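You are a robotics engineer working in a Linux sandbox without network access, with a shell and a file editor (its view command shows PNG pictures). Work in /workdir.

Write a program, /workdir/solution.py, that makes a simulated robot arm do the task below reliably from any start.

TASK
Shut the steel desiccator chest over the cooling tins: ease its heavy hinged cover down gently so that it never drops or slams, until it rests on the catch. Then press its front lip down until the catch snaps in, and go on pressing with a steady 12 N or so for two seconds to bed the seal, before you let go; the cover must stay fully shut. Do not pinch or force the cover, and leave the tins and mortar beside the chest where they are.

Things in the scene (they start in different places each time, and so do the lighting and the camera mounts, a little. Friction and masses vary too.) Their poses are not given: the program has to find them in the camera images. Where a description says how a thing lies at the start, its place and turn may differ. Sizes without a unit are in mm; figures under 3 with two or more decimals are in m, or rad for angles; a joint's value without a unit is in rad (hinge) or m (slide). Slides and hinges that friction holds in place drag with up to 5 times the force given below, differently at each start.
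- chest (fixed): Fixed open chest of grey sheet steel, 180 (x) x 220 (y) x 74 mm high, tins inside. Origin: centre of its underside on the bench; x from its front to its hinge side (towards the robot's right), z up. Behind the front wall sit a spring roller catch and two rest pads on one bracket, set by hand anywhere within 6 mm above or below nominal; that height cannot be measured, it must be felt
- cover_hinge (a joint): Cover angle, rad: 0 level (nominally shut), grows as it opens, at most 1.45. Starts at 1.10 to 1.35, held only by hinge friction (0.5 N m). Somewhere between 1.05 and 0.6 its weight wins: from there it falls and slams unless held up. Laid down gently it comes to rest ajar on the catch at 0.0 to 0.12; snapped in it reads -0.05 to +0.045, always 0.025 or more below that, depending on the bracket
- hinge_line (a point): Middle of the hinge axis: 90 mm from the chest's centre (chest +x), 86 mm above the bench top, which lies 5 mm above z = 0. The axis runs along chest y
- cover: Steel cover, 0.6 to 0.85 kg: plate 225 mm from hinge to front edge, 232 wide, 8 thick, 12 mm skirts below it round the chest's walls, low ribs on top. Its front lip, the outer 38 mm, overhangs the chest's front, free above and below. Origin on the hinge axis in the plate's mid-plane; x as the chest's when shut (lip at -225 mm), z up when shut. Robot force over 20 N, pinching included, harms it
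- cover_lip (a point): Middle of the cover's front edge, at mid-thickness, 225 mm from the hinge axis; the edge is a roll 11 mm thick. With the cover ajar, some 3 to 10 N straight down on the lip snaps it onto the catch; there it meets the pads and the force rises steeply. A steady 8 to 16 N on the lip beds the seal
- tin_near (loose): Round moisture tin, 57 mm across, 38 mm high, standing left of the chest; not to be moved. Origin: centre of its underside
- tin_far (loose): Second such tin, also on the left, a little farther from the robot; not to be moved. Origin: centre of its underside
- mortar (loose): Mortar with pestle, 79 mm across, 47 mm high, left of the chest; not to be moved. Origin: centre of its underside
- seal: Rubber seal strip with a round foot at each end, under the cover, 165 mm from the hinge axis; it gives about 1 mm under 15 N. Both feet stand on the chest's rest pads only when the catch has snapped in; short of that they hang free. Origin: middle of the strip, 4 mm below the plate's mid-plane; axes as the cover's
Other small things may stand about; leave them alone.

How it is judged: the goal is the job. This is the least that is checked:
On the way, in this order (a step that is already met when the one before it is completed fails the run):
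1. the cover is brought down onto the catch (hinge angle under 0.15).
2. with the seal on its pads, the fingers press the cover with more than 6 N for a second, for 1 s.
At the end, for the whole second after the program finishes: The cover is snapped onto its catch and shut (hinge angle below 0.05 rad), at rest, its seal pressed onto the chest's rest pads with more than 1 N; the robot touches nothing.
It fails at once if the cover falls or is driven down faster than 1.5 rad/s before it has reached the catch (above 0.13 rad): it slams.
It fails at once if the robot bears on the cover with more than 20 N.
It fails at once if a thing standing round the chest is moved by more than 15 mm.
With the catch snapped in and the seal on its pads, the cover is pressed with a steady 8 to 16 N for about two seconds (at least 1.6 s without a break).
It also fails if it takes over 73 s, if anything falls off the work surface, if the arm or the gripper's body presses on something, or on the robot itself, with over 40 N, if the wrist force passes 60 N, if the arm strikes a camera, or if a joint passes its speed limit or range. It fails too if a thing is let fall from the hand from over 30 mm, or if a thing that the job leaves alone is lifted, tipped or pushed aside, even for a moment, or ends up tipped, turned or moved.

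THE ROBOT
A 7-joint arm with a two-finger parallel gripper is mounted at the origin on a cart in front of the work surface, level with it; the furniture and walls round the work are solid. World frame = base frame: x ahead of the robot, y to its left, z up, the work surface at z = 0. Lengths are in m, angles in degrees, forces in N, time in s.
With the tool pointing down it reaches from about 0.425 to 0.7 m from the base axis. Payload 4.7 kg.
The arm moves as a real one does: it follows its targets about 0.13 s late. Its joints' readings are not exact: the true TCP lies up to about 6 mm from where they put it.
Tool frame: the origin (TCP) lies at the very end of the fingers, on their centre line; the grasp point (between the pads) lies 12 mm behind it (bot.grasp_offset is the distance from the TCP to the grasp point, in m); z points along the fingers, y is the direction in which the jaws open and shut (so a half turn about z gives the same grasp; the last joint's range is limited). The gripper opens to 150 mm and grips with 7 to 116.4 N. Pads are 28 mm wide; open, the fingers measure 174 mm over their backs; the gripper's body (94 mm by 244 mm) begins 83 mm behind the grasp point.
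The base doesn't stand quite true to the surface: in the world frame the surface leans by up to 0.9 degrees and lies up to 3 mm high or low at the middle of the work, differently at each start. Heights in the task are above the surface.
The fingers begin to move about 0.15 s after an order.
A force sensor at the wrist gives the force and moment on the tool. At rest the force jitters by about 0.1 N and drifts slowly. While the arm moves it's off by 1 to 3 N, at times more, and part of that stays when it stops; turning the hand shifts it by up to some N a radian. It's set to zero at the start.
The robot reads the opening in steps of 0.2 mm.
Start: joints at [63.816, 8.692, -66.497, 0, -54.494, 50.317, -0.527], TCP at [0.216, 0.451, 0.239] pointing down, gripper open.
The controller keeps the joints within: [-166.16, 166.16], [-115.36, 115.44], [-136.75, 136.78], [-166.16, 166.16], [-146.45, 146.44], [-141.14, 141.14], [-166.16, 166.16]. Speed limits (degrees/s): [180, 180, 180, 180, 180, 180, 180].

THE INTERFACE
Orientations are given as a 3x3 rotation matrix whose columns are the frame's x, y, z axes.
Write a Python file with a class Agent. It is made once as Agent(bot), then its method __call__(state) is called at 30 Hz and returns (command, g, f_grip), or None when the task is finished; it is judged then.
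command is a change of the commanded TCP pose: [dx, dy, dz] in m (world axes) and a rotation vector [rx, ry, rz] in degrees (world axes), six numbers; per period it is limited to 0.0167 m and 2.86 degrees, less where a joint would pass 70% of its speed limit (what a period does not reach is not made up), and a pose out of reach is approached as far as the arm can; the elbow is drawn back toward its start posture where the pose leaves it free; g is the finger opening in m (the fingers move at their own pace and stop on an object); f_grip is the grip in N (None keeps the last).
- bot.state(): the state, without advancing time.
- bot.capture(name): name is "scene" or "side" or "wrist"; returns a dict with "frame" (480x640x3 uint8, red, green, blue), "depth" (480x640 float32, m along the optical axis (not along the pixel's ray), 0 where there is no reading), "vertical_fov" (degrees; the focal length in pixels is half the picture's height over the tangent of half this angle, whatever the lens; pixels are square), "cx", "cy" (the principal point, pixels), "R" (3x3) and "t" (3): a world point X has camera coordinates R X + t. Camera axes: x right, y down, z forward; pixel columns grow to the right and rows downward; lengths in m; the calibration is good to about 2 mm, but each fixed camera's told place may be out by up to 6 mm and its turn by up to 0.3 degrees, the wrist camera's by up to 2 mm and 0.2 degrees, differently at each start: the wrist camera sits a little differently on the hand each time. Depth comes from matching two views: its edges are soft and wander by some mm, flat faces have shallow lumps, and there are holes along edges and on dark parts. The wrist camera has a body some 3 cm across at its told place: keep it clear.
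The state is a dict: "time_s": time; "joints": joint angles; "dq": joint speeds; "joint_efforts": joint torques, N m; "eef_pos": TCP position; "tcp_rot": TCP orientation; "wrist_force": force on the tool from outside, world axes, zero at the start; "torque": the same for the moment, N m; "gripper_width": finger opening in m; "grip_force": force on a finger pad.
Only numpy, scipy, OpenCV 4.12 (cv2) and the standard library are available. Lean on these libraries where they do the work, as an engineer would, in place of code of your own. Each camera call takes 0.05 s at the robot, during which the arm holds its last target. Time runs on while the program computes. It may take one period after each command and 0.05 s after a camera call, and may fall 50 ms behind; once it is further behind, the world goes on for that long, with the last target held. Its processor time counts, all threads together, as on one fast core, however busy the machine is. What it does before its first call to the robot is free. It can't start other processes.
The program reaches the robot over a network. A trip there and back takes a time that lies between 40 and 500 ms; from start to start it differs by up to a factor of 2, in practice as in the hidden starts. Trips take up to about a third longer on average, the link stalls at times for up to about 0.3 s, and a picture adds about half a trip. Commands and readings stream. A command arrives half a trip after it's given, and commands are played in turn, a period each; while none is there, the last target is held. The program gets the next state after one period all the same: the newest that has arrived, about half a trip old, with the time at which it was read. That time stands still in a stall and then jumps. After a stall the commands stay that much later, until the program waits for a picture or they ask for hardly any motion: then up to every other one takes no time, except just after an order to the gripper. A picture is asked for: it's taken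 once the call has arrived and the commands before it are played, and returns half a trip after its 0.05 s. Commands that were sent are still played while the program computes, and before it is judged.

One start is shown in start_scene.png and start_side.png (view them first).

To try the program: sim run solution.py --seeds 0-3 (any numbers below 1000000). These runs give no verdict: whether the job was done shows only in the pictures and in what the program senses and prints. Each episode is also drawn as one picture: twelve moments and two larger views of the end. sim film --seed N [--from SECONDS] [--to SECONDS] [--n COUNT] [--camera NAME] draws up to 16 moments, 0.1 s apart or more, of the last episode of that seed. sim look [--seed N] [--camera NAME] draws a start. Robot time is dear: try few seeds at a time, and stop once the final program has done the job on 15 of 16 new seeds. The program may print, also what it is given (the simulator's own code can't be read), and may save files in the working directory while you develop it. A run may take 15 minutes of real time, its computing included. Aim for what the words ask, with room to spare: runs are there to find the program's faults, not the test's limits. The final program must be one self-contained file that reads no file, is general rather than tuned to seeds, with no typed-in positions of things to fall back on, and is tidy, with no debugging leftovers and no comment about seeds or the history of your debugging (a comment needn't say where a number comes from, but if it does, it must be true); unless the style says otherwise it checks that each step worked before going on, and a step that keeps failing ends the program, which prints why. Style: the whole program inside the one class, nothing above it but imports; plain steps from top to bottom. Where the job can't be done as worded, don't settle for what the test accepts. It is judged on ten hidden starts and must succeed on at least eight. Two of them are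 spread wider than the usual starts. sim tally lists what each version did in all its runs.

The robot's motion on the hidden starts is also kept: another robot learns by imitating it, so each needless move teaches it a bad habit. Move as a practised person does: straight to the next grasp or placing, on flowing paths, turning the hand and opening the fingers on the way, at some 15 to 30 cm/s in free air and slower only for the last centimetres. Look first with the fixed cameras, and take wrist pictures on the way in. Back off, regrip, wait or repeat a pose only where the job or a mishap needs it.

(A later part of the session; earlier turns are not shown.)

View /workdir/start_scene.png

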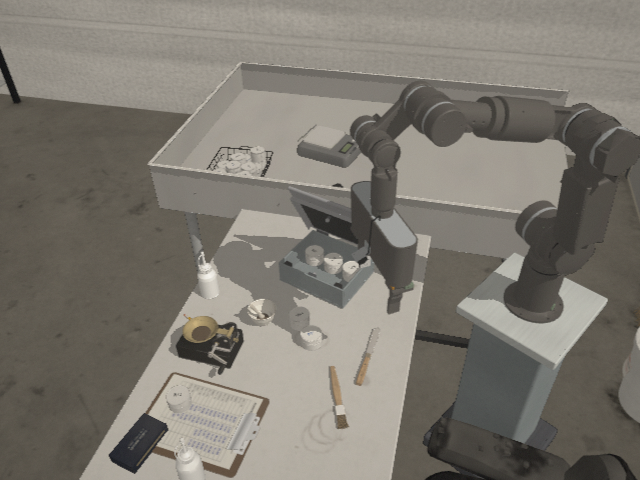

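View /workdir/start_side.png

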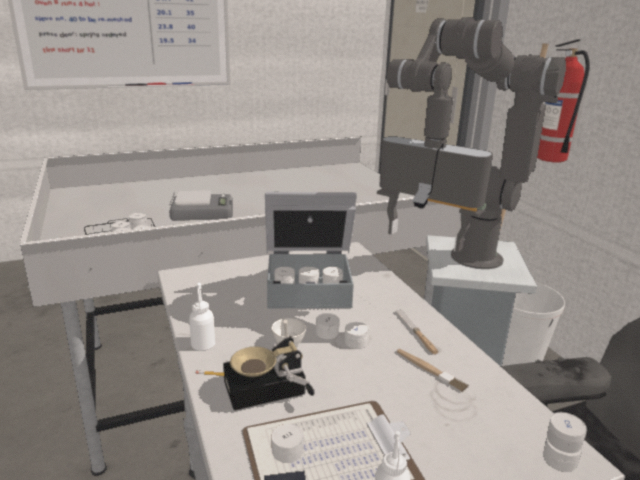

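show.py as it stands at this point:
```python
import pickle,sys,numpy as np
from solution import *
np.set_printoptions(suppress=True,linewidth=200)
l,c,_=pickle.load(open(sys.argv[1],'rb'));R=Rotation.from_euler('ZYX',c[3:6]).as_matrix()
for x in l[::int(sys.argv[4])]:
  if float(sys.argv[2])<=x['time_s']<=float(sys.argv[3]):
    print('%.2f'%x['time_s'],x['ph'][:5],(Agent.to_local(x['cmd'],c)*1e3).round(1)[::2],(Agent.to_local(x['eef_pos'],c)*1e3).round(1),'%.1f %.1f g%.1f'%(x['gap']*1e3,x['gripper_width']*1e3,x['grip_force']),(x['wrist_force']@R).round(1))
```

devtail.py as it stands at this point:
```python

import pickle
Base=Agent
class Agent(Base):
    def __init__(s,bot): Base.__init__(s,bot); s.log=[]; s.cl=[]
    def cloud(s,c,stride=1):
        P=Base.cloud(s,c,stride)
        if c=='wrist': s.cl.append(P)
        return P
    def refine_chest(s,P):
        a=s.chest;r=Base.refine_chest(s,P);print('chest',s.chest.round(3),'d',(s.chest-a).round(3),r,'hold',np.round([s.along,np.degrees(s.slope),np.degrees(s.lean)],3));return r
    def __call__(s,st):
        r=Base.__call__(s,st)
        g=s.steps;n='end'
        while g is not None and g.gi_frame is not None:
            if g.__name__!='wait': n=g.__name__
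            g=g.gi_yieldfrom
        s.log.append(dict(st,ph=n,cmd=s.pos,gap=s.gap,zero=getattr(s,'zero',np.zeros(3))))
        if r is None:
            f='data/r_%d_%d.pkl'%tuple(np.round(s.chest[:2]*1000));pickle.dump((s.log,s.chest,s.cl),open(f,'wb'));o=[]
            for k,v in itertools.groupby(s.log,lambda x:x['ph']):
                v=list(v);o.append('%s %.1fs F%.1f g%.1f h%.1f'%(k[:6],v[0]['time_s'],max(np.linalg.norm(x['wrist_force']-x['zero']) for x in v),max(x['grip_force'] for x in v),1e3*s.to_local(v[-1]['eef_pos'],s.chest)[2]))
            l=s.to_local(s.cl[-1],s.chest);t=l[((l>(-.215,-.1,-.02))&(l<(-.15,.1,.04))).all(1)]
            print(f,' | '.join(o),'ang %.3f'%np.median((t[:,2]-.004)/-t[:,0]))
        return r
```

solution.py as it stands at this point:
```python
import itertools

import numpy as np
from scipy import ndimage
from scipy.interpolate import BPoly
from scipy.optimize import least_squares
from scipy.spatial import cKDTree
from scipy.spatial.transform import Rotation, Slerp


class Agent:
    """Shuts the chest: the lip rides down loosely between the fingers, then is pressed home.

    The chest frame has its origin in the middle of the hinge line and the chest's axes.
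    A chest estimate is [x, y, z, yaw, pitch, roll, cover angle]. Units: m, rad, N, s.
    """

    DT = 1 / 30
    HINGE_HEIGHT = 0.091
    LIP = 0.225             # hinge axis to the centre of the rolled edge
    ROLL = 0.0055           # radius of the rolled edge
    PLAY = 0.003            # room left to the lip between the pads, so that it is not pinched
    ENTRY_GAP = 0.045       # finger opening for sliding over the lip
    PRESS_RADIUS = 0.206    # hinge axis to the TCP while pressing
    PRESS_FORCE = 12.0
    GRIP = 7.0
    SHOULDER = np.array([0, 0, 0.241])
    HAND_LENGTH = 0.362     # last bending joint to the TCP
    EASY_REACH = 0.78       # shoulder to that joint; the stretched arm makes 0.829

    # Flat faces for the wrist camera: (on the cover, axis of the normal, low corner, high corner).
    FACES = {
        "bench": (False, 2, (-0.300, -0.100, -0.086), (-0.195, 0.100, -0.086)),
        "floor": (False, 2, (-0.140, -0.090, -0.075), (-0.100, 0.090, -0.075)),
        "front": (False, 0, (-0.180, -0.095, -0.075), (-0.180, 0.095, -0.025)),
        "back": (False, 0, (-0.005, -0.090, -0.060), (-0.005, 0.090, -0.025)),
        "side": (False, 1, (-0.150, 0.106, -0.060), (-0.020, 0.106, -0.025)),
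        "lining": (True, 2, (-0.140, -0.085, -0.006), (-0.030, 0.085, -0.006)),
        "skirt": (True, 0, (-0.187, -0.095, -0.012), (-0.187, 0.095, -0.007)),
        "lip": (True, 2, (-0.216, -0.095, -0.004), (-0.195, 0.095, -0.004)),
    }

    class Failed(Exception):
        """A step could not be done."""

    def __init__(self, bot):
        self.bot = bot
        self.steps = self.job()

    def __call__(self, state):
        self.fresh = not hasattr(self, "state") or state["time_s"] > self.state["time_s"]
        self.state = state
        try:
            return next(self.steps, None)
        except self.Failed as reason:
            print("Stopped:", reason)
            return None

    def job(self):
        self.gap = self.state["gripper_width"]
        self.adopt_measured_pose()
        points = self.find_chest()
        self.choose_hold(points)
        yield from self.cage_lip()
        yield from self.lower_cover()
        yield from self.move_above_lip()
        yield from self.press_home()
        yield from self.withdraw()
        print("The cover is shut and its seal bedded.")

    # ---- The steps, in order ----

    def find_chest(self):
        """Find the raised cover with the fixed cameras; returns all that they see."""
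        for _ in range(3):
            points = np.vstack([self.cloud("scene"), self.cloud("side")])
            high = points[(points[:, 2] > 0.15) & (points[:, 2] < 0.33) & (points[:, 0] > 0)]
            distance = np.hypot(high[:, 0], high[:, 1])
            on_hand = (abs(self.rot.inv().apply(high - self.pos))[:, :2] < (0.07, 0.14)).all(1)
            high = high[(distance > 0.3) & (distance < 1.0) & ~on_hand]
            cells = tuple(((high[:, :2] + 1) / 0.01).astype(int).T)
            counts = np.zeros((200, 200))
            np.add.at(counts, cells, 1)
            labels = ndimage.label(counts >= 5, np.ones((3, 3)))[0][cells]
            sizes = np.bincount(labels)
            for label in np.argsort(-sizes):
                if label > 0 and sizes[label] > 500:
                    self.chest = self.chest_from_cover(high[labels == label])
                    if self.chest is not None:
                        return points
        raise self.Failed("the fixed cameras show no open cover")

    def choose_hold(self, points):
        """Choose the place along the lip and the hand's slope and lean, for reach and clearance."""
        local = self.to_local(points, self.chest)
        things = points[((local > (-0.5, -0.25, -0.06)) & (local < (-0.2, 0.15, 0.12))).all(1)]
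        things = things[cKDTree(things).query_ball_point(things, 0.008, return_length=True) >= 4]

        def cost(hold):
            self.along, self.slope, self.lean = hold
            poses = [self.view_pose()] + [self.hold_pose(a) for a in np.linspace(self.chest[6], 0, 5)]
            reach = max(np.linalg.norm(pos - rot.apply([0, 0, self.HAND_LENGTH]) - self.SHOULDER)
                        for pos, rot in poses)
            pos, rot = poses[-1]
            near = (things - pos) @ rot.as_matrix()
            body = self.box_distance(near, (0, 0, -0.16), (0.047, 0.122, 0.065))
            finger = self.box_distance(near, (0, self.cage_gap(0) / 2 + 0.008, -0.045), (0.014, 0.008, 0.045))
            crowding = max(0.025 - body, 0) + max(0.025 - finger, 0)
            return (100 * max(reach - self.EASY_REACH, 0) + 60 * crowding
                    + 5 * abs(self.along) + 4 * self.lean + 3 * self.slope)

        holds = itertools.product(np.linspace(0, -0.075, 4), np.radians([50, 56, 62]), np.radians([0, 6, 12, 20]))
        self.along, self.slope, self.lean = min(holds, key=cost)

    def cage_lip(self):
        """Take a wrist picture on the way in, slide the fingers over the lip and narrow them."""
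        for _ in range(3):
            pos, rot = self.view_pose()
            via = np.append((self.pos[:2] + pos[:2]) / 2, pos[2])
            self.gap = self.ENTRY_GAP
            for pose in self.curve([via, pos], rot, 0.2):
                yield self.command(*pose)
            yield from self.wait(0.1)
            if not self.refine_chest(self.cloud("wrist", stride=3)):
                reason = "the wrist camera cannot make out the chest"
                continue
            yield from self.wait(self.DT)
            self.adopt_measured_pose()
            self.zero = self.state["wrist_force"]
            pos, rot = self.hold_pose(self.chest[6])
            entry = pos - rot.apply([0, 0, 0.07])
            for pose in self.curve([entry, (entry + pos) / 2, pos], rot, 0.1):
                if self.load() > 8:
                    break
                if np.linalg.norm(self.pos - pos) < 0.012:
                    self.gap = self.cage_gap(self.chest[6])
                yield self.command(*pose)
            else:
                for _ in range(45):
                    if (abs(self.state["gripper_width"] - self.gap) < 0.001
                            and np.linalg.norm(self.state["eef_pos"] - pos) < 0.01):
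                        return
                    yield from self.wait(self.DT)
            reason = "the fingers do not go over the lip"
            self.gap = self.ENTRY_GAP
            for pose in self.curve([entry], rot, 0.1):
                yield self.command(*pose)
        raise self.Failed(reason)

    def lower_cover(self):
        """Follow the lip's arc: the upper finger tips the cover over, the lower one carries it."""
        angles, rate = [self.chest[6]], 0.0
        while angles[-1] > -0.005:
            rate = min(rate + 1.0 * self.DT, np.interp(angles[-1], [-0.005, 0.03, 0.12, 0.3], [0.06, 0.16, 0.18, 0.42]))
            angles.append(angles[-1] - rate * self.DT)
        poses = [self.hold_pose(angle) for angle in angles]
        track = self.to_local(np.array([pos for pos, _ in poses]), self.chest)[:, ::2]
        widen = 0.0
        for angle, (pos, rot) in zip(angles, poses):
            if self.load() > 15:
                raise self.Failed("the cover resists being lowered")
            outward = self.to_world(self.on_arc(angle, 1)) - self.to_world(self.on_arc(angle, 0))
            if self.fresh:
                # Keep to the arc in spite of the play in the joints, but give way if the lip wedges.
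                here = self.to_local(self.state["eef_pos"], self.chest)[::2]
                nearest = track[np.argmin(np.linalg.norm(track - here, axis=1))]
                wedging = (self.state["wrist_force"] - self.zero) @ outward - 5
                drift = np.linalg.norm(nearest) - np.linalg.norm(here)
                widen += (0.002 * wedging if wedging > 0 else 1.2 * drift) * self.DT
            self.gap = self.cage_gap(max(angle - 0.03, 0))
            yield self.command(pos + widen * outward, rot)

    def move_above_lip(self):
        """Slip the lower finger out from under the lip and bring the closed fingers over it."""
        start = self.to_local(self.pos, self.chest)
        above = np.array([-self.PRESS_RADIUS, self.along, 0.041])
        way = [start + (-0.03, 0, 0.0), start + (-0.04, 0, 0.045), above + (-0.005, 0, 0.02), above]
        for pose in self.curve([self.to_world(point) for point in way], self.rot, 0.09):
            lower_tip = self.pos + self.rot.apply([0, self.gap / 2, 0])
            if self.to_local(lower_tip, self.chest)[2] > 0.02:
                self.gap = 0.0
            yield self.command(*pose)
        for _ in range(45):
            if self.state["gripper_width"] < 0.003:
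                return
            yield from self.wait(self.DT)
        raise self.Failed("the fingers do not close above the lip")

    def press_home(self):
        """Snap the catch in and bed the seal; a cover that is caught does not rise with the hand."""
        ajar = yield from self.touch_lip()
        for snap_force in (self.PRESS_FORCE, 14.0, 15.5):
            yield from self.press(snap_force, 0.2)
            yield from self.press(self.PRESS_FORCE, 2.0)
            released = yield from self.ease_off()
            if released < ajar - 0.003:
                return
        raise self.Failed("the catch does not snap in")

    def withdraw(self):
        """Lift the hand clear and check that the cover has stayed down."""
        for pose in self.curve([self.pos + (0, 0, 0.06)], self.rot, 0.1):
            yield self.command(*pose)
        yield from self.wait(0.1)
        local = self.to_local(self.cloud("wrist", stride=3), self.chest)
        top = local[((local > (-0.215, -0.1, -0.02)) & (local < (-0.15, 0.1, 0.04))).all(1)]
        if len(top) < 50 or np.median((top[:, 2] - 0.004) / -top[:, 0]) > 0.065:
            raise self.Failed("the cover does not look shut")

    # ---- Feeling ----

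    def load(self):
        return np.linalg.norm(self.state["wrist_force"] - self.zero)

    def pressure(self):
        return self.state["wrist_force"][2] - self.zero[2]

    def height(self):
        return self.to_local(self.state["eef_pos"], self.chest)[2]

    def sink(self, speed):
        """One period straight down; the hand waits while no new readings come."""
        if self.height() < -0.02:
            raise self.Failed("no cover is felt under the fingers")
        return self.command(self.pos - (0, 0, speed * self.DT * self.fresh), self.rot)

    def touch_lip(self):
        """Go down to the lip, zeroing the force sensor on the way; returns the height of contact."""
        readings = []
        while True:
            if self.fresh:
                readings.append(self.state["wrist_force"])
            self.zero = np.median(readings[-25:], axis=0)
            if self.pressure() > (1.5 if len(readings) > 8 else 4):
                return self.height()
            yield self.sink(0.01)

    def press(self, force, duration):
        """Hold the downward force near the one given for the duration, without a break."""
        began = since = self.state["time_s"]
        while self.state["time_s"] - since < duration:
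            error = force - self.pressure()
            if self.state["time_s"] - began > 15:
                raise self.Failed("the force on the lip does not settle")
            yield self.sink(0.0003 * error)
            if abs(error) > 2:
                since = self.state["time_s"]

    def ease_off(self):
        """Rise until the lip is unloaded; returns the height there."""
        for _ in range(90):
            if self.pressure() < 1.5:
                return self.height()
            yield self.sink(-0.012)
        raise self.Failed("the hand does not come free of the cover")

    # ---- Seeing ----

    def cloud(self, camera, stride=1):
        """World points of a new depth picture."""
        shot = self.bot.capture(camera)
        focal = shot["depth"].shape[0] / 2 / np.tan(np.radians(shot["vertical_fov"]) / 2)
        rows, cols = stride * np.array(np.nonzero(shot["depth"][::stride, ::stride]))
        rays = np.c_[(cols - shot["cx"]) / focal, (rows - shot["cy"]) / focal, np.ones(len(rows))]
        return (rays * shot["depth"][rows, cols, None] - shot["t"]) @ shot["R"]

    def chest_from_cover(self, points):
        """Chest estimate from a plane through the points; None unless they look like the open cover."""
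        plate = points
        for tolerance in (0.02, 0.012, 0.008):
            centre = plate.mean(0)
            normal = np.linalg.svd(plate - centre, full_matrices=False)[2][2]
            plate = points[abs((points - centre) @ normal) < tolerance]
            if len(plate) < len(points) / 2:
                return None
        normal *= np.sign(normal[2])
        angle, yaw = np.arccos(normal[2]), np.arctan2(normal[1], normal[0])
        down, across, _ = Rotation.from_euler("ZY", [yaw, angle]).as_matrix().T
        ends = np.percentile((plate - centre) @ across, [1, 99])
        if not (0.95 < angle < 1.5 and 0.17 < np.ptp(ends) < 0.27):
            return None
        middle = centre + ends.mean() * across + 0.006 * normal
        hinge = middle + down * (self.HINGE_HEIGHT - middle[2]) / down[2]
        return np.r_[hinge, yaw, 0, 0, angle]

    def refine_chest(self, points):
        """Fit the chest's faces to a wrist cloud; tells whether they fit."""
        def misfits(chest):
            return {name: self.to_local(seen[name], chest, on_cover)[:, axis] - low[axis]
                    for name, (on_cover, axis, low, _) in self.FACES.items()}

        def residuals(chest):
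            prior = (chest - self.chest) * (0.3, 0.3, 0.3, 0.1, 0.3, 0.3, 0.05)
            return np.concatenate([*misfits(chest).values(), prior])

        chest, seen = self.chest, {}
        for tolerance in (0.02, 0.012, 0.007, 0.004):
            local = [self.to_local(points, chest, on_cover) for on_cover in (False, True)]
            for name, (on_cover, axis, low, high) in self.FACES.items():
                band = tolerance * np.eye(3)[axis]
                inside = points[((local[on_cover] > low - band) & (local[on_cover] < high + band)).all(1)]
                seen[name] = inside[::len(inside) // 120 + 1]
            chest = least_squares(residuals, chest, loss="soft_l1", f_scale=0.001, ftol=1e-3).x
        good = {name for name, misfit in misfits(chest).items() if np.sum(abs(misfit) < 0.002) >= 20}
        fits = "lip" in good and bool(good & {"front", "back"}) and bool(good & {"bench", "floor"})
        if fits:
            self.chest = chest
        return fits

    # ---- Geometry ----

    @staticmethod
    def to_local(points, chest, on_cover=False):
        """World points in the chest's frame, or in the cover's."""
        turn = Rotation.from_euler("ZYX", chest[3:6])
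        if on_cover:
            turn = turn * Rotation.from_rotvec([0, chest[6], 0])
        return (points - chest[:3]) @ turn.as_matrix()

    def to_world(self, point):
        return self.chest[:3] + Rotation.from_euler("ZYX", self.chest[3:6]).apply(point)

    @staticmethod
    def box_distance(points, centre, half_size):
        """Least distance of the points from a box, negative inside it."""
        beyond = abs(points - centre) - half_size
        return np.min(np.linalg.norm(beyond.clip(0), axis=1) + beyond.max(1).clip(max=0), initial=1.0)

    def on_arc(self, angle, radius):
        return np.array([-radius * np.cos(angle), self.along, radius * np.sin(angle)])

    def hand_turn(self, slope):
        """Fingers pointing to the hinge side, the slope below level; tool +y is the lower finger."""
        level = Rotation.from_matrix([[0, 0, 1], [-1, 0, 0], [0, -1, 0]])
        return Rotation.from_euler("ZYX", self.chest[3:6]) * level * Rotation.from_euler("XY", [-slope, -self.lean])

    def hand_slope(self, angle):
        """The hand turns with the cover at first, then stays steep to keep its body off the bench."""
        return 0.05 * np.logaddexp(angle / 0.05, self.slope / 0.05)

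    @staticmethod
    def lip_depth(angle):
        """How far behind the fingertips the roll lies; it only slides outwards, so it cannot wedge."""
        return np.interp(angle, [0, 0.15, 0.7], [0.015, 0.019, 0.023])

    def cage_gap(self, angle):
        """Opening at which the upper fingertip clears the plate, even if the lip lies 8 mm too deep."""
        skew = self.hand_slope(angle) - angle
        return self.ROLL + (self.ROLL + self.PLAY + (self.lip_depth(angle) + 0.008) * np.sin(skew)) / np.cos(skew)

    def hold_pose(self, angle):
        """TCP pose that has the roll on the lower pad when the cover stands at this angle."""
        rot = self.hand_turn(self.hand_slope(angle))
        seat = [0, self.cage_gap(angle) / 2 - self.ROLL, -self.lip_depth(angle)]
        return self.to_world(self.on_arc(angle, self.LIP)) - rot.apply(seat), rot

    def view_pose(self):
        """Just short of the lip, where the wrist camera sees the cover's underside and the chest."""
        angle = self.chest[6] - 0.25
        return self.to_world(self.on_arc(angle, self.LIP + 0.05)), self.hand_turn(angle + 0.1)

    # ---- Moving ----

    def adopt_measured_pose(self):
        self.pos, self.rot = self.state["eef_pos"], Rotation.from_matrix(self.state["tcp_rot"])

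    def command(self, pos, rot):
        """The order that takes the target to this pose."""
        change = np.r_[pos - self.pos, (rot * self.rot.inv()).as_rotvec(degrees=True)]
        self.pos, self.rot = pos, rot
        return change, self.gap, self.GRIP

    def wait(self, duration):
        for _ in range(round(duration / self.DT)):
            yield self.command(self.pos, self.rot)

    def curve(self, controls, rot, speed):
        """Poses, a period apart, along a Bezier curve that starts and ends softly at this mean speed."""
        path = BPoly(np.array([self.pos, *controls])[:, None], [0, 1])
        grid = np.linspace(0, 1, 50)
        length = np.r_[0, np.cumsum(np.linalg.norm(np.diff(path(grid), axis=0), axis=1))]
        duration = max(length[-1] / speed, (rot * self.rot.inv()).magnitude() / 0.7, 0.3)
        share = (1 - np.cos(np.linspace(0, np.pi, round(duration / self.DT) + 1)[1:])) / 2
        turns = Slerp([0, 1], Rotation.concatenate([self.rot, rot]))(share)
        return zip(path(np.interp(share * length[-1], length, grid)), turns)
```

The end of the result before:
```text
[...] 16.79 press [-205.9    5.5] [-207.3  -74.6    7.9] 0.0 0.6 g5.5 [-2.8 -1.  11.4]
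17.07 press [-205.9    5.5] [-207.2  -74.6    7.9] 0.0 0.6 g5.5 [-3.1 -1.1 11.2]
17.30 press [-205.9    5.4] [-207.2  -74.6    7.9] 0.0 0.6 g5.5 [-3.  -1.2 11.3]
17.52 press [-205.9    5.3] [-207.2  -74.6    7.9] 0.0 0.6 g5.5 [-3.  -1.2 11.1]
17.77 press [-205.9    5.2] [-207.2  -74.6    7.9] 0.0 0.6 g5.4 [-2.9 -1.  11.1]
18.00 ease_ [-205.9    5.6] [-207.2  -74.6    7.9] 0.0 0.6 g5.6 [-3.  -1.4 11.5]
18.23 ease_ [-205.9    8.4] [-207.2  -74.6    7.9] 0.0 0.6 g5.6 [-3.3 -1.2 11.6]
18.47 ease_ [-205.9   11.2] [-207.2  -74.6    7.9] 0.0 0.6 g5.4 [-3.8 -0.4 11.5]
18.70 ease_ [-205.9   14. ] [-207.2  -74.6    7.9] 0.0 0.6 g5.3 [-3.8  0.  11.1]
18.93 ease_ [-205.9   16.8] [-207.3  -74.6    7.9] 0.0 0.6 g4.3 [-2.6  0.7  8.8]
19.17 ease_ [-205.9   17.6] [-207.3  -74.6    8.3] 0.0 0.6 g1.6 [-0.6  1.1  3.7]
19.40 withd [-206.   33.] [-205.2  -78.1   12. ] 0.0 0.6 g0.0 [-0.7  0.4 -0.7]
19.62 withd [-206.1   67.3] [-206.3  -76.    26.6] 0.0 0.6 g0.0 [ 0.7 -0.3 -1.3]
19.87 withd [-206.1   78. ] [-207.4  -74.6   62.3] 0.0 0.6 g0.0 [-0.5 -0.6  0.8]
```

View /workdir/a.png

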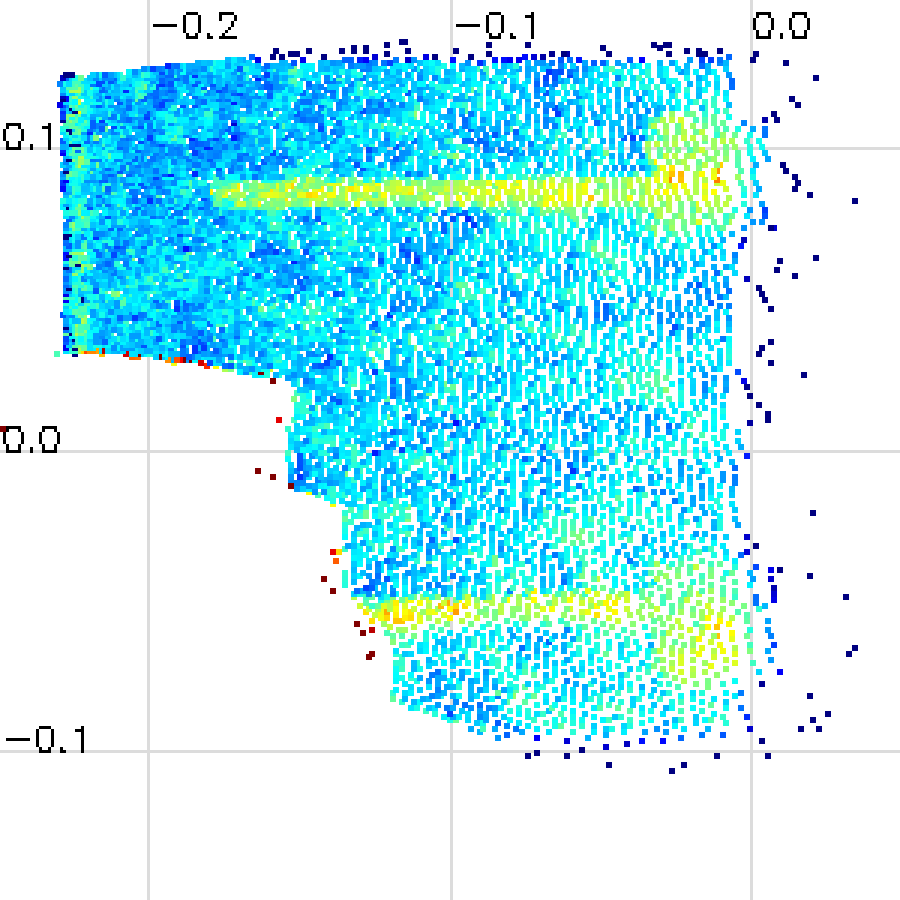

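```bash
cd /workdir; cat > ed.py <<'E'
s=open('solution.py').read()
def rep(a,b):
    global s
    assert s.count(a)==1,a
    s=s.replace(a,b)
rep('(-0.150, 0.106, -0.060), (-0.020, 0.106, -0.025)','(-0.145, 0.106, -0.065), (-0.100, 0.106, -0.022)')
i=s.index('    def move_above_lip');j=s.index('    # ---- Seeing')
s=s[:i]+'''    def move_above_lip(self):
        """Slip the lower finger out, close the fingers above the lip; returns the cover's angle there."""
        start = self.to_local(self.pos, self.chest)
        above = np.array([-self.PRESS_RADIUS, self.along, start[2] + 0.062])
        way = [start + (-0.032, 0, 0), start + (-0.045, 0, 0.045), above]
        for pose in self.curve([self.to_world(point) for point in way], self.rot, 0.08):
            if self.to_local(self.pos, self.chest)[2] > above[2] - 0.01:
                self.gap = 0.0
            yield self.command(*pose)
        for _ in range(45):
            if self.state["gripper_width"] < 0.02:
                break
            yield from self.wait(self.DT)
        else:
            raise self.Failed("the fingers do not close above the lip")
        ajar = self.cover_angle()
        if ajar > 0.2:
            raise self.Failed("the cover has not come down to its catch")
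        return ajar

    def press_home(self, ajar):
        """Snap the catch in, bed the seal, let go and see that the cover has stayed down."""
        angle = ajar
        for snap_force in (self.PRESS_FORCE, 14.5, 16.0):
            yield from self.approach_lip(angle)
            yield from self.press(snap_force, 0.1)
            yield from self.press(self.PRESS_FORCE, 1.8)
            for pose in self.curve([self.pos + (0, 0, 0.06)], self.rot, 0.09):
                yield self.command(*pose)
            yield from self.wait(0.1)
            angle = self.cover_angle()
            if angle < min(ajar - 0.012, 0.065):
                return
        raise self.Failed("the catch does not snap in")

    # ---- Feeling ----

    def load(self):
        return np.linalg.norm(self.state["wrist_force"] - self.zero)

    def height(self):
        return self.to_local(self.state["eef_pos"], self.chest)[2]

    def sink(self, speed):
        """One period straight down; the hand waits while no new readings come."""
        if self.height() < -0.02:
            raise self.Failed("no cover is felt under the fingers")
        return self.command(self.pos - (0, 0, speed * self.DT * self.fresh), self.rot)

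    def approach_lip(self, angle):
        """Go down to just above the lip and zero the force sensor over the last, slow stretch."""
        yield from self.wait(self.DT)
        fingertip = self.rot.apply([[-0.014, 0.008, 0], [0.014, 0.008, 0]])[:, 2].min()
        contact = self.PRESS_RADIUS * np.tan(angle) + 0.004 - fingertip
        for pose in self.curve([self.pos - (0, 0, self.height() - contact - 0.008)], self.rot, 0.06):
            yield self.command(*pose)
        readings = []
        while len(readings) < 15:
            yield self.sink(0.005)
            if self.fresh:
                readings.append(self.state["wrist_force"])
        self.zero = np.median(readings, axis=0)

    def press(self, force, duration):
        """Hold the downward force near the one given for the duration, without a break.

        It is approached from below and then left alone: the joints' play makes reversing slow.
        """
        began = since = self.state["time_s"]
        while self.state["time_s"] - since < duration:
            if self.state["time_s"] - began > 25:
                raise self.Failed("the force on the lip does not settle")
            lacking = force - (self.state["wrist_force"] - self.zero)[2]
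            yield self.sink(np.interp(lacking, [-3, -1.5, 0.3, 1.5, 12], [-0.004, 0, 0, 0.0012, 0.005]))
            if not -2.5 < lacking < 1:
                since = self.state["time_s"]

'''+s[j:]
rep('''        yield from self.move_above_lip()
        yield from self.press_home()
        yield from self.withdraw()
''','''        ajar = yield from self.move_above_lip()
        yield from self.press_home(ajar)
''')
rep('''    # ---- Geometry''','''    def cover_angle(self):
        """Angle of the lowered cover, from the height of its top in a wrist picture."""
        for _ in range(3):
            local = self.to_local(self.cloud("wrist", stride=3), self.chest)
            top = local[((local > (-0.21, -0.1, -0.02)) & (local < (-0.15, 0.1, 0.05))).all(1)]
            if len(top) > 300:
                return np.median(np.arctan2(top[:, 2] - 0.004, -top[:, 0]))
        raise self.Failed("the wrist camera sees no cover on the chest")

    # ---- Geometry''')
i=s.index('    def cage_gap');j=s.index('    def hold_pose')
s=s[:i]+'''    def cage_gap(self, angle):
        """Opening at which the upper fingertip clears the plate, even if the lip lies 8 mm too deep.

        At the end it widens, so that this fingertip stays above a cover that has met its catch.
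        """
        slope, depth = self.hand_slope(angle), self.lip_depth(angle)
        skew = slope - angle
        snug = (self.ROLL + self.PLAY + (depth + 0.008) * np.sin(skew)) / np.cos(skew)
        corner = depth + 0.014 * np.sin(self.lean)
        above_catch = (0.031 - self.LIP * np.sin(angle) + corner * np.sin(slope)) / np.cos(self.slope)
        return self.ROLL + max(snug, above_catch)

'''+s[j:]
rep('while angles[-1] > -0.005:','while angles[-1] > 0.005:')
rep('''            rate = min(rate + 1.0 * self.DT, np.interp(angles[-1], [-0.005, 0.03, 0.12, 0.3], [0.06, 0.16, 0.18, 0.42]))
''','''            top_rate = np.interp(angles[-1], [0.005, 0.04, 0.12, 0.3], [0.07, 0.16, 0.18, 0.42])
            rate = min(rate + 0.8 * self.DT, top_rate)
''')
rep('self.load() > 15','self.load() > 17')
rep('''            self.gap = self.cage_gap(max(angle - 0.03, 0))
            yield self.command(pos + widen * outward, rot)''','''                widen = np.clip(widen, -0.008, 0.008)
            self.gap = self.cage_gap(max(angle - 0.015, angles[-1]))
            yield self.command(pos + widen * outward, rot)''')
rep('''            near = (things - pos) @ rot.as_matrix()
''','''            slipped_out = pos + self.to_world([-0.025, 0, 0.015]) - self.chest[:3]
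            near = np.vstack([things - pos, things - slipped_out]) @ rot.as_matrix()
''')
rep('''return_length=True) >= 4]
''','''return_length=True) >= 4]
        things = 0.008 * np.unique(np.round(things / 0.008), axis=0)
''')
open('solution.py','w').write(s)
d=open('devtail.py').read()
d=d.replace("    def __call__","    def cover_angle(s):\n        a=Base.cover_angle(s);l=s.to_local(s.cl[-1],s.chest);t=l[(abs(l[:,2]-.004+a*l[:,0])<.004)&(abs(l[:,0]+.05)<.02)];print('angle %.3f far edge %.3f n %d'%(a,np.percentile(t[:,1],99.5),((l > (-0.21, -0.1, -0.02)) & (l < (-0.15, 0.1, 0.05))).all(1).sum()));return a\n    def __call__").replace("import pickle","import pickle;np.set_printoptions(suppress=True)")
open('devtail.py','w').write(d)
E
python3 ed.py; cat solution.py devtail.py > dev.py; sim run dev.py --seeds 0,1,4
```

```text
seed 0: ran (22.23 s, 0.06 s of it while the program computed)
  peaks (forces smoothed over 0.04 s; joint_speed as a share of its limit): {'wrist_N': 15.78, 'joint_speed': 0.17}
  printed:
    chest [ 0.575  0.115  0.088 -1.213  0.003 -0.01   1.206] d [ 0.002 -0.009 -0.003  0.051  0.003 -0.01  -0.028] True hold [ 0. 50.  0.]
    angle 0.125 far edge 0.117 n 1857
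    angle 0.032 far edge 0.116 n 1780
    The cover is shut and its seal bedded.
    data/r_575_115.pkl cage_l 0.0s F4.8 g2.4 h190.1 | lower_ 4.2s F5.8 g2.8 h9.3 | move_a 8.0s F5.6 g0.0 h72.2 | approa 9.4s F1.3 g0.0 h42.3 | press 10.7s F12.9 g5.9 h16.5 | press_ 19.9s F12.9 g5.9 h61.6 | end 20.7s F0.9 g0.0 h64.9 ang 0.032
seed 1: ran (24.29 s)
  peaks (forces smoothed over 0.04 s; joint_speed as a share of its limit): {'wrist_N': 12.06, 'joint_speed': 0.17}
  printed:
    chest [ 0.55   0.342  0.086 -0.468  0.008 -0.019  1.29 ] d [ 0.003  0.001 -0.005  0.016  0.008 -0.019 -0.037] True hold [ 0. 50.  0.]
    angle 0.150 far edge 0.116 n 1982
    angle -0.004 far edge 0.117 n 1825
    The cover is shut and its seal bedded.
    data/r_550_342.pkl cage_l 0.0s F4.9 g0.0 h195.9 | lower_ 3.3s F6.0 g1.9 h10.1 | move_a 7.3s F7.5 g0.4 h68.9 | approa 8.7s F2.9 g0.0 h48.9 | press 9.8s F12.3 g5.8 h10.2 | press_ 22.0s F12.3 g5.8 h56.6 | end 22.8s F1.0 g0.0 h59.7 ang -0.004
seed 4: ran (23.14 s, 0.07 s of it while the program computed)
  peaks (forces smoothed over 0.04 s; joint_speed as a share of its limit): {'wrist_N': 12.14, 'joint_speed': 0.27}
  printed:
    chest [ 0.581  0.336  0.087 -1.078 -0.006 -0.018  1.232] d [-0.002 -0.002 -0.004  0.007 -0.006 -0.018 -0.014] True hold [-0.075 50.     6.   ]
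    angle 0.138 far edge 0.086 n 2444
    angle -0.006 far edge 0.086 n 2387
    The cover is shut and its seal bedded.
    data/r_581_336.pkl cage_l 0.0s F4.1 g0.0 h192.6 | lower_ 3.2s F6.0 g2.1 h12.5 | move_a 7.1s F3.3 g0.1 h72.1 | approa 8.6s F1.0 g0.0 h46.0 | press 9.9s F12.2 g6.0 h11.6 | press_ 20.9s F12.4 g6.0 h61.1 | end 21.7s F1.2 g0.0 h63.5 ang -0.006
seed 0 drawn, picture: /workdir/pics/film_14_0.png
seed 1 drawn, picture: /workdir/pics/film_14_1.png
seed 4 drawn, picture: /workdir/pics/film_14_4.png
3 run
```

```bash
cd /workdir; ls -t data|head -4; for f in 575_115 550_342 581_336; do echo $f; python3 show.py data/r_$f.pkl 4 40 10; done
```

View /workdir/pics/film_14_4.png

```text
r_581_336.pkl
r_550_342.pkl
r_575_115.pkl
r_604_182.pkl
575_115
4.32 lower [-72.2 188.4] [-74.8   0.9 189.5] 14.0 14.1 g0.0 [-1.   1.7  2.8]
4.65 lower [-87.8 181.6] [-70.1  -0.2 189.3] 14.0 13.9 g0.0 [2.1 1.2 2.7]
4.98 lower [-112.2  167.4] [-92.1   1.2 179.6] 14.3 13.9 g0.8 [2.  1.5 5.2]
5.32 lower [-134.7  149.9] [-117.6    1.9  163.8] 16.2 14.3 g0.5 [1.9 2.  2.9]
5.64 lower [-154.5  128.6] [-143.8   -0.5  145. ] 20.3 16.2 g0.1 [-0.6  0.7  3. ]
5.97 lower [-171.7  105.4] [-156.    -0.6  125.5] 24.9 20.4 g0.0 [1.4 1.6 3.3]
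6.32 lower [-185.7   80.3] [-174.     0.4   99.7] 29.8 25.2 g0.0 [1.7 1.2 3.8]
6.65 lower [-195.2   53.4] [-187.5    0.5   73.8] 35.5 30.2 g0.3 [1.4 1.8 2. ]
6.97 lower [-199.2   32.4] [-195.6    0.5   48.1] 40.5 35.7 g0.3 [0.8 1.6 2.1]
7.32 lower [-201.2   19.2] [-198.9    0.5   28.8] 44.4 40.7 g0.4 [1.1 1.7 1.8]
7.65 lower [-197.3   12.6] [-200.2    0.4   17.2] 62.3 45.8 g0.0 [1.2 1.3 2.6]
7.98 lower [-193.1    8.5] [-196.9    0.3   10. ] 70.7 63.2 g0.0 [1.1 1.1 2.7]
8.31 move_ [-207.2   11.8] [-192.8    0.7    6.2] 70.7 70.7 g0.0 [1.2 1.3 3.1]
8.65 move_ [-224.1   44.1] [-206.     1.6   17.6] 70.7 70.7 g0.0 [3.1 1.2 1.6]
8.98 move_ [-208.7   68.7] [-224.5   -2.1   47.3] 0.0 70.7 g0.0 [1.7 0.3 2.3]
9.32 move_ [-206.    70.3] [-208.9    1.4   72. ] 0.0 32.5 g0.0 [1.2 1.6 3.7]
9.89 appro [-206.    56.6] [-204.3    0.5   70.1] 0.0 0.6 g0.0 [1.1 1.2 3.2]
10.22 appro [-205.9   42.4] [-204.5    1.3   54.3] 0.0 0.6 g0.0 [0.3 1.2 3.1]
10.55 appro [-205.9   40.7] [-206.5    0.6   43. ] 0.0 0.6 g0.0 [1.  1.6 2.9]
10.89 press [-205.9   39.1] [-205.6    0.7   40.4] 0.0 0.6 g0.0 [1.1 1.5 3.1]
11.22 press [-205.9   37.4] [-205.2    0.8   38.7] 0.0 0.6 g0.0 [0.8 1.3 2.5]
11.54 press [-205.9   35.7] [-205.2    0.8   37.1] 0.0 0.6 g0.3 [0.8 1.3 3.3]
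11.88 press [-205.9   34.4] [-205.3    0.8   36.3] 0.0 0.6 g2.0 [-0.4  0.7  7. ]
12.22 press [-205.9   33.4] [-205.3    0.8   35.7] 0.0 0.6 g3.1 [-1.5  0.3  9.3]
12.54 press [-205.9   32.5] [-205.4    0.8   34.8] 0.0 0.6 g3.1 [-1.7  0.2  9.4]
12.89 press [-205.9   31.7] [-205.5    0.8   33.8] 0.0 0.6 g3.0 [-1.9  0.1  9.3]
13.22 press [-205.9   30.8] [-205.6    0.9   32.8] 0.0 0.6 g2.8 [-2.  0.  9.]
13.56 press [-205.9   29.8] [-205.7    0.9   31.7] 0.0 0.6 g2.5 [-2.3 -0.   8.3]
13.89 press [-205.9   28.7] [-205.8    0.9   30.4] 0.0 0.6 g2.0 [-2.4  0.4  7.2]
14.22 press [-205.9   27.5] [-205.8    1.    29.1] 0.0 0.6 g1.5 [-1.9  0.7  6.1]
14.55 press [-205.9   26.1] [-205.6    1.1   27.5] 0.0 0.6 g0.8 [-0.4  1.   4.7]
14.89 press [-205.9   24.5] [-205.     0.8   25.4] 0.0 0.6 g0.0 [1.1 1.4 2.9]
15.22 press [-205.9   22.9] [-204.9    0.8   24.1] 0.0 0.6 g0.0 [0.9 1.4 3.1]
15.56 press [-205.9   21.2] [-205.2    0.9   22.3] 0.0 0.6 g0.0 [1.1 1.2 2.9]
15.88 press [-205.8   19.6] [-205.     0.9   20.8] 0.0 0.6 g0.0 [1.  1.6 2.8]
16.22 press [-205.8   17.9] [-205.2    1.    19.1] 0.0 0.6 g0.0 [1.3 1.5 3. ]
16.56 press [-205.8   16.5] [-205.2    1.    18. ] 0.0 0.6 g1.3 [0.4 1.1 5.5]
16.89 press [-205.8   15.4] [-205.2    1.    17.7] 0.0 0.6 g3.0 [-0.9  0.6  9. ]
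17.23 press [-205.8   14.6] [-205.2    1.    17.3] 0.0 0.6 g4.0 [-1.7  0.1 11.1]
17.55 press [-205.8   14. ] [-205.2    1.    17. ] 0.0 0.6 g4.8 [-2.3 -0.2 12.4]
17.89 press [-205.8   13.6] [-205.2    1.    16.8] 0.0 0.6 g5.4 [-3.  -0.7 13.6]
18.23 press [-205.8   13.5] [-205.2    1.    16.6] 0.0 0.6 g5.7 [-2.9 -0.9 14.4]
18.56 press [-205.8   13.5] [-205.2    1.    16.6] 0.0 0.6 g5.8 [-3.1 -1.  14.6]
18.89 press [-205.8   13.4] [-205.2    1.    16.6] 0.0 0.6 g5.8 [-3.2 -0.8 14.7]
19.22 press [-205.8   13.4] [-205.2    1.    16.5] 0.0 0.6 g5.9 [-3.2 -0.8 14.6]
19.56 press [-205.8   13.4] [-205.2    1.    16.5] 0.0 0.6 g5.9 [-3.1 -0.8 14.8]
19.88 press [-205.8   13.4] [-205.2    1.    16.5] 0.0 0.6 g5.9 [-3.2 -1.  14.7]
20.22 press [-205.9   43.4] [-205.2    1.    16.5] 0.0 0.6 g5.8 [-3.1 -0.9 14.7]
20.55 press [-206.    73.4] [-204.9   -0.1   46.1] 0.0 0.6 g0.0 [1.  1.4 3.3]
550_342
4.18 lower [-108.3  171.8] [-91.    3.6 179.8] 14.2 14.1 g1.6 [ 3.7 -0.2 -0.4]
4.52 lower [-131.3  154.7] [-116.7    3.9  165.9] 15.6 14.1 g1.4 [3.2 0.8 0.6]
4.86 lower [-151.2  133.4] [-140.2    4.1  151.2] 19.4 15.9 g1.0 [2.3 0.4 1.6]
5.19 lower [-167.5  109.4] [-163.     4.4  128. ] 23.9 19.7 g1.1 [-0.3 -0.5  2.8]
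5.53 lower [-180.2   84. ] [-173.9    4.2  104.6] 28.8 24.3 g1.0 [-0.6  0.8  3.3]
5.86 lower [-190.3   57.7] [-185.5    2.3   78.1] 34.3 29.2 g0.8 [-1.3  0.2  2.7]
6.19 lower [-195.2   35.2] [-195.     2.5   51.5] 39.6 34.8 g0.7 [-2.   0.6  2.2]
6.53 lower [-197.2   21. ] [-198.9    2.6   31.3] 42.5 39.9 g0.7 [-1.3  0.   2. ]
6.84 lower [-194.5   13.4] [-200.7    2.6   19.1] 58.9 42.4 g0.5 [-2.   0.3  1.3]
7.18 lower [-189.7    9. ] [-198.6    2.5   11.8] 70.7 59.4 g0.0 [-1.2 -0.   0.4]
7.52 move_ [-198.3    9.7] [-193.7    2.     7.7] 70.7 70.7 g0.0 [-0.7  0.   0.7]
7.85 move_ [-220.7   37.1] [-199.    -0.7   10.5] 70.7 70.7 g0.0 [ 2.1  0.2 -0.2]
8.19 move_ [-210.1   67.3] [-226.4    5.1   44.8] 0.0 70.7 g0.0 [-1.   1.7  0.8]
8.53 move_ [-206.    70.3] [-213.5    1.9   67.4] 0.0 47.0 g0.0 [-0.9 -0.   0.6]
9.04 appro [-205.9   58. ] [-209.5    2.3   70.2] 0.0 0.6 g0.0 [-0.9  0.1  0.6]
9.38 appro [-205.8   48. ] [-208.9    3.5   56.9] 0.0 0.6 g0.0 [-1.2 -0.5 -0.6]
9.72 appro [-205.8   46.4] [-208.6    3.3   48.9] 0.0 0.6 g0.0 [-0.7  0.2  0.8]
10.05 press [-205.8   44.7] [-208.6    3.2   46.5] 0.0 0.6 g0.0 [-0.8  0.3  0.9]
10.38 press [-205.8   43.1] [-208.6    3.3   44.9] 0.0 0.6 g0.0 [-0.6  0.1  0.8]
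10.72 press [-205.8   41.5] [-208.6    3.3   43.4] 0.0 0.6 g0.5 [-1.4  0.   1.8]
11.05 press [-205.8   40. ] [-209.     3.3   41.4] 0.0 0.6 g0.4 [-0.2  0.6  1.7]
11.38 press [-205.8   38.4] [-209.2    3.3   39.7] 0.0 0.6 g0.4 [-0.6  0.5  1.7]
11.72 press [-205.7   36.9] [-209.2    3.3   38.1] 0.0 0.6 g0.5 [-1.2  0.2  1.7]
12.05 press [-205.7   35.3] [-209.2    3.2   36.6] 0.0 0.6 g0.5 [-1.2  0.2  1.7]
12.38 press [-205.7   33.8] [-208.8    3.1   35. ] 0.0 0.6 g0.5 [-1.3  0.   1.7]
12.72 press [-205.7   32.3] [-208.8    3.1   33.5] 0.0 0.6 g0.5 [-1.6 -0.1  2. ]
13.05 press [-205.7   30.8] [-208.8    3.2   32. ] 0.0 0.6 g0.5 [-1.5 -0.2  1.9]
13.38 press [-205.7   29.2] [-208.9    3.3   30.5] 0.0 0.6 g0.5 [-1.5  0.   1.8]
13.72 press [-205.7   27.8] [-208.9    3.3   29.3] 0.0 0.6 g1.6 [-2.8 -1.   4.1]
14.05 press [-205.7   26.8] [-209.     3.3   28.5] 0.0 0.6 g3.3 [-4.  -1.5  7.6]
14.38 press [-205.7   26.1] [-209.     3.3   27.8] 0.0 0.6 g3.6 [-4.8 -2.   8.3]
14.72 press [-205.6   25.3] [-209.1    3.3   27. ] 0.0 0.6 g3.6 [-5.2 -2.1  8.3]
15.05 press [-205.6   24.6] [-209.1    3.3   26.2] 0.0 0.6 g3.5 [-5.6 -2.1  8. ]
15.38 press [-205.6   23.8] [-209.2    3.4   25.3] 0.0 0.6 g3.3 [-5.5 -2.3  7.7]
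15.72 press [-205.6   23. ] [-209.2    3.4   24.4] 0.0 0.6 g3.1 [-5.7 -2.2  6.9]
16.05 press [-205.6   22.1] [-209.2    3.4   23.5] 0.0 0.6 g2.7 [-5.4 -2.1  6.3]
16.38 press [-205.6   21.1] [-209.2    3.5   22.3] 0.0 0.6 g2.3 [-4.6 -1.8  5.5]
16.71 press [-205.6   19.9] [-209.1    3.6   20.9] 0.0 0.6 g1.7 [-3.3 -1.2  4.2]
17.05 press [-205.6   18.6] [-209.1    3.6   19.5] 0.0 0.6 g1.2 [-2.6 -0.9  3.2]
17.38 press [-205.6   17.1] [-208.7    3.7   18.3] 0.0 0.6 g0.6 [-1.8 -0.1  1.8]
17.72 press [-205.6   15.5] [-208.6    3.4   16.7] 0.0 0.6 g0.0 [-0.8  0.4  0.6]
18.05 press [-205.6   13.9] [-208.6    3.5   15.2] 0.0 0.6 g0.0 [-0.8  0.3  0.8]
18.38 press [-205.5   12.2] [-208.7    3.6   13.6] 0.0 0.6 g0.0 [-0.9  0.2  0.9]
18.72 press [-205.5   10.6] [-208.7    3.6   12.3] 0.0 0.6 g1.0 [-1.3 -0.2  2.8]
19.04 press [-205.5    9.5] [-208.7    3.6   11.3] 0.0 0.6 g3.2 [-2.4 -1.2  7. ]
19.38 press [-205.5    8.8] [-208.7    3.6   10.8] 0.0 0.6 g4.4 [-3.1 -1.6  9.5]
19.72 press [-205.5    8.3] [-208.7    3.6   10.5] 0.0 0.6 g5.0 [-3.6 -1.5 10.8]
20.05 press [-205.5    8. ] [-208.7    3.6   10.3] 0.0 0.6 g5.5 [-3.8 -1.4 11.7]
20.38 press [-205.5    7.8] [-208.7    3.6   10.2] 0.0 0.6 g5.7 [-3.7 -1.3 12.3]
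20.72 press [-205.5    7.8] [-208.7    3.6   10.2] 0.0 0.6 g5.8 [-3.8 -1.4 12.2]
21.05 press [-205.5    7.8] [-208.7    3.6   10.2] 0.0 0.6 g5.8 [-3.8 -1.3 12.4]
21.38 press [-205.5    7.8] [-208.7    3.6   10.2] 0.0 0.6 g5.8 [-3.8 -1.4 12.3]
21.72 press [-205.5    7.8] [-208.7    3.6   10.2] 0.0 0.6 g5.8 [-3.8 -1.4 12.2]
22.05 press [-205.5   11.1] [-208.7    3.6   10.1] 0.0 0.6 g5.8 [-3.7 -1.4 12.3]
22.38 press [-205.9   51.4] [-208.7    3.4   10.8] 0.0 0.6 g0.0 [-0.9  0.9 -1.2]
22.72 press [-206.    67.8] [-208.4    2.6   56.6] 0.0 0.6 g0.0 [-0.4 -0.6  1.7]
581_336
4.46 lower [-136.6  147. ] [-108.7  -72.8  168.7] 16.6 14.1 g0.0 [ 0.3  0.  -1. ]
4.79 lower [-156.4  125.9] [-135.   -73.7  150.8] 20.8 15.3 g0.9 [1.8 0.9 0.5]
5.12 lower [-172.6  102.1] [-155.6  -73.8  131.6] 25.4 19.1 g0.7 [-0.7  0.5  0.6]
5.45 lower [-184.5   76.2] [-173.4  -74.8  109.3] 30.5 23.5 g0.5 [-0.7  0.8 -0.1]
5.79 lower [-191.4   49.4] [-189.6  -74.1   85. ] 36.1 28.5 g0.4 [-0.9  0.1  1. ]
6.12 lower [-193.7   29.6] [-194.1  -73.9   56.5] 40.8 33.6 g0.2 [-1.1  0.2 -0.5]
6.45 lower [-195.7   17.8] [-196.3  -74.3   34.2] 48.3 39.2 g0.1 [-0.9  0.2 -0.7]
6.79 lower [-191.5   12.4] [-198.7  -74.5   20.4] 66.0 42.4 g0.0 [-1.3  0.2 -0.9]
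7.12 move_ [-188.3    9.1] [-197.8  -74.7   11.6] 71.8 59.0 g0.0 [-0.7  0.3 -0.6]
7.45 move_ [-208.8   16.8] [-192.3  -74.9    8.6] 71.8 71.6 g0.0 [-0.7  0.1 -0.6]
7.79 move_ [-219.4   53.6] [-199.6  -73.8   15.1] 71.8 71.8 g0.0 [-0.2  1.1 -1.2]
8.12 move_ [-206.2   71. ] [-220.9  -76.1   43.9] 0.0 71.8 g0.0 [-0.7  0.3 -0.1]
8.46 move_ [-206.    71.1] [-213.8  -75.2   71.9] 0.0 51.6 g0.0 [-1.  -0.1  1. ]
9.12 appro [-206.   63.] [-209.5  -77.3   71.7] 0.0 0.6 g0.0 [-0.6  0.3 -0.1]
9.46 appro [-206.2   45.6] [-208.1  -75.1   57.1] 0.0 0.6 g0.0 [-0.7  0.3 -0.5]
9.79 appro [-206.2   44. ] [-209.2  -75.6   47.2] 0.0 0.6 g0.0 [-0.6  0.3 -0.4]
10.12 press [-206.2   42.3] [-209.3  -75.8   44.1] 0.0 0.6 g0.0 [-0.9  0.3 -0.4]
10.46 press [-206.2   40.6] [-209.3  -75.8   42.3] 0.0 0.6 g0.1 [-1.   0.1 -0.4]
10.79 press [-206.2   39. ] [-209.4  -75.8   40.6] 0.0 0.6 g0.0 [-0.8  0.1 -0.6]
11.12 press [-206.2   37.3] [-209.4  -75.7   38.9] 0.0 0.6 g0.0 [-1.   0.1 -0.2]
11.46 press [-206.2   35.7] [-209.5  -75.6   37.2] 0.0 0.6 g0.0 [-1.   0.3 -0.3]
11.79 press [-206.2   34. ] [-209.5  -75.5   35.6] 0.0 0.6 g0.0 [-0.8  0.3 -0.3]
12.12 press [-206.2   32.3] [-209.6  -75.4   33.9] 0.0 0.6 g0.0 [-1.   0.3 -0.5]
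12.45 press [-206.2   30.7] [-209.6  -75.4   32.3] 0.0 0.6 g0.0 [-0.9  0.3 -0.4]
12.78 press [-206.2   29.1] [-209.7  -75.3   31. ] 0.0 0.6 g1.0 [-1.4 -0.1  1.8]
13.12 press [-206.3   27.9] [-209.7  -75.3   30. ] 0.0 0.6 g2.8 [-2.6  0.1  5.2]
13.45 press [-206.3   27.1] [-209.8  -75.3   29.2] 0.0 0.6 g3.2 [-3.1 -0.1  6.3]
13.79 press [-206.3   26.2] [-209.8  -75.3   28.3] 0.0 0.6 g3.1 [-3.2 -0.3  6. ]
14.12 press [-206.3   25.3] [-209.9  -75.3   27.3] 0.0 0.6 g3.0 [-3.4 -0.2  5.7]
14.45 press [-206.3   24.3] [-210.   -75.3   26.2] 0.0 0.6 g2.7 [-3.3 -0.4  5.2]
14.79 press [-206.3   23.3] [-210.   -75.3   24.8] 0.0 0.6 g2.2 [-3.5 -0.2  4.1]
15.12 press [-206.3   22.1] [-209.9  -75.3   23.3] 0.0 0.6 g1.6 [-3.3  0.6  2.9]
15.46 press [-206.3   20.7] [-209.1  -75.5   21.9] 0.0 0.6 g1.1 [-2.4  0.6  2. ]
15.79 press [-206.3   19.2] [-208.9  -75.6   20.4] 0.0 0.6 g0.3 [-1.4  0.2  0.5]
16.12 press [-206.3   17.9] [-208.9  -75.4   19. ] 0.0 0.6 g0.0 [-0.9  0.2 -0.7]
16.46 press [-206.3   16.2] [-209.   -75.3   17.9] 0.0 0.6 g0.0 [-0.9 -0.  -0.5]
16.78 press [-206.3   14.6] [-209.1  -75.2   16.3] 0.0 0.6 g0.0 [-0.8  0.2 -0.3]
17.12 press [-206.3   12.9] [-209.2  -75.2   14.6] 0.0 0.6 g0.0 [-1.   0.1 -0.4]
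17.46 press [-206.4   11.4] [-209.2  -75.1   13.6] 0.0 0.6 g1.5 [-1.2 -0.4  2.7]
17.79 press [-206.4   10.4] [-209.1  -75.1   12.8] 0.0 0.6 g3.4 [-2.5 -1.2  6.4]
18.12 press [-206.4    9.6] [-209.1  -75.1   12.3] 0.0 0.6 g4.3 [-2.5 -0.8  8.2]
18.46 press [-206.4    9.1] [-209.1  -75.1   12.1] 0.0 0.6 g4.9 [-2.7 -1.2  9.4]
18.78 press [-206.4    8.7] [-209.1  -75.1   11.9] 0.0 0.6 g5.3 [-2.9 -1.5 10.2]
19.12 press [-206.4    8.5] [-209.1  -75.1   11.8] 0.0 0.6 g5.6 [-3.2 -1.5 10.9]
19.46 press [-206.4    8.4] [-209.1  -75.2   11.7] 0.0 0.6 g5.8 [-2.6 -0.9 10.9]
19.79 press [-206.4    8.3] [-209.1  -75.2   11.7] 0.0 0.6 g5.8 [-2.5 -0.8 11.4]
20.12 press [-206.4    8.3] [-209.1  -75.2   11.6] 0.0 0.6 g5.9 [-2.6 -0.9 11.3]
20.45 press [-206.4    8.3] [-209.1  -75.2   11.6] 0.0 0.6 g5.9 [-2.7 -0.8 11.5]
20.78 press [-206.4    8.3] [-209.1  -75.2   11.6] 0.0 0.6 g6.0 [-2.7 -0.8 11.5]
21.12 press [-206.3   29. ] [-209.1  -75.2   11.6] 0.0 0.6 g6.0 [-3.2 -0.7 11.7]
21.46 press [-206.    66.8] [-209.2  -77.6   38.2] 0.0 0.6 g0.0 [-0.9  0.9  0. ]
```

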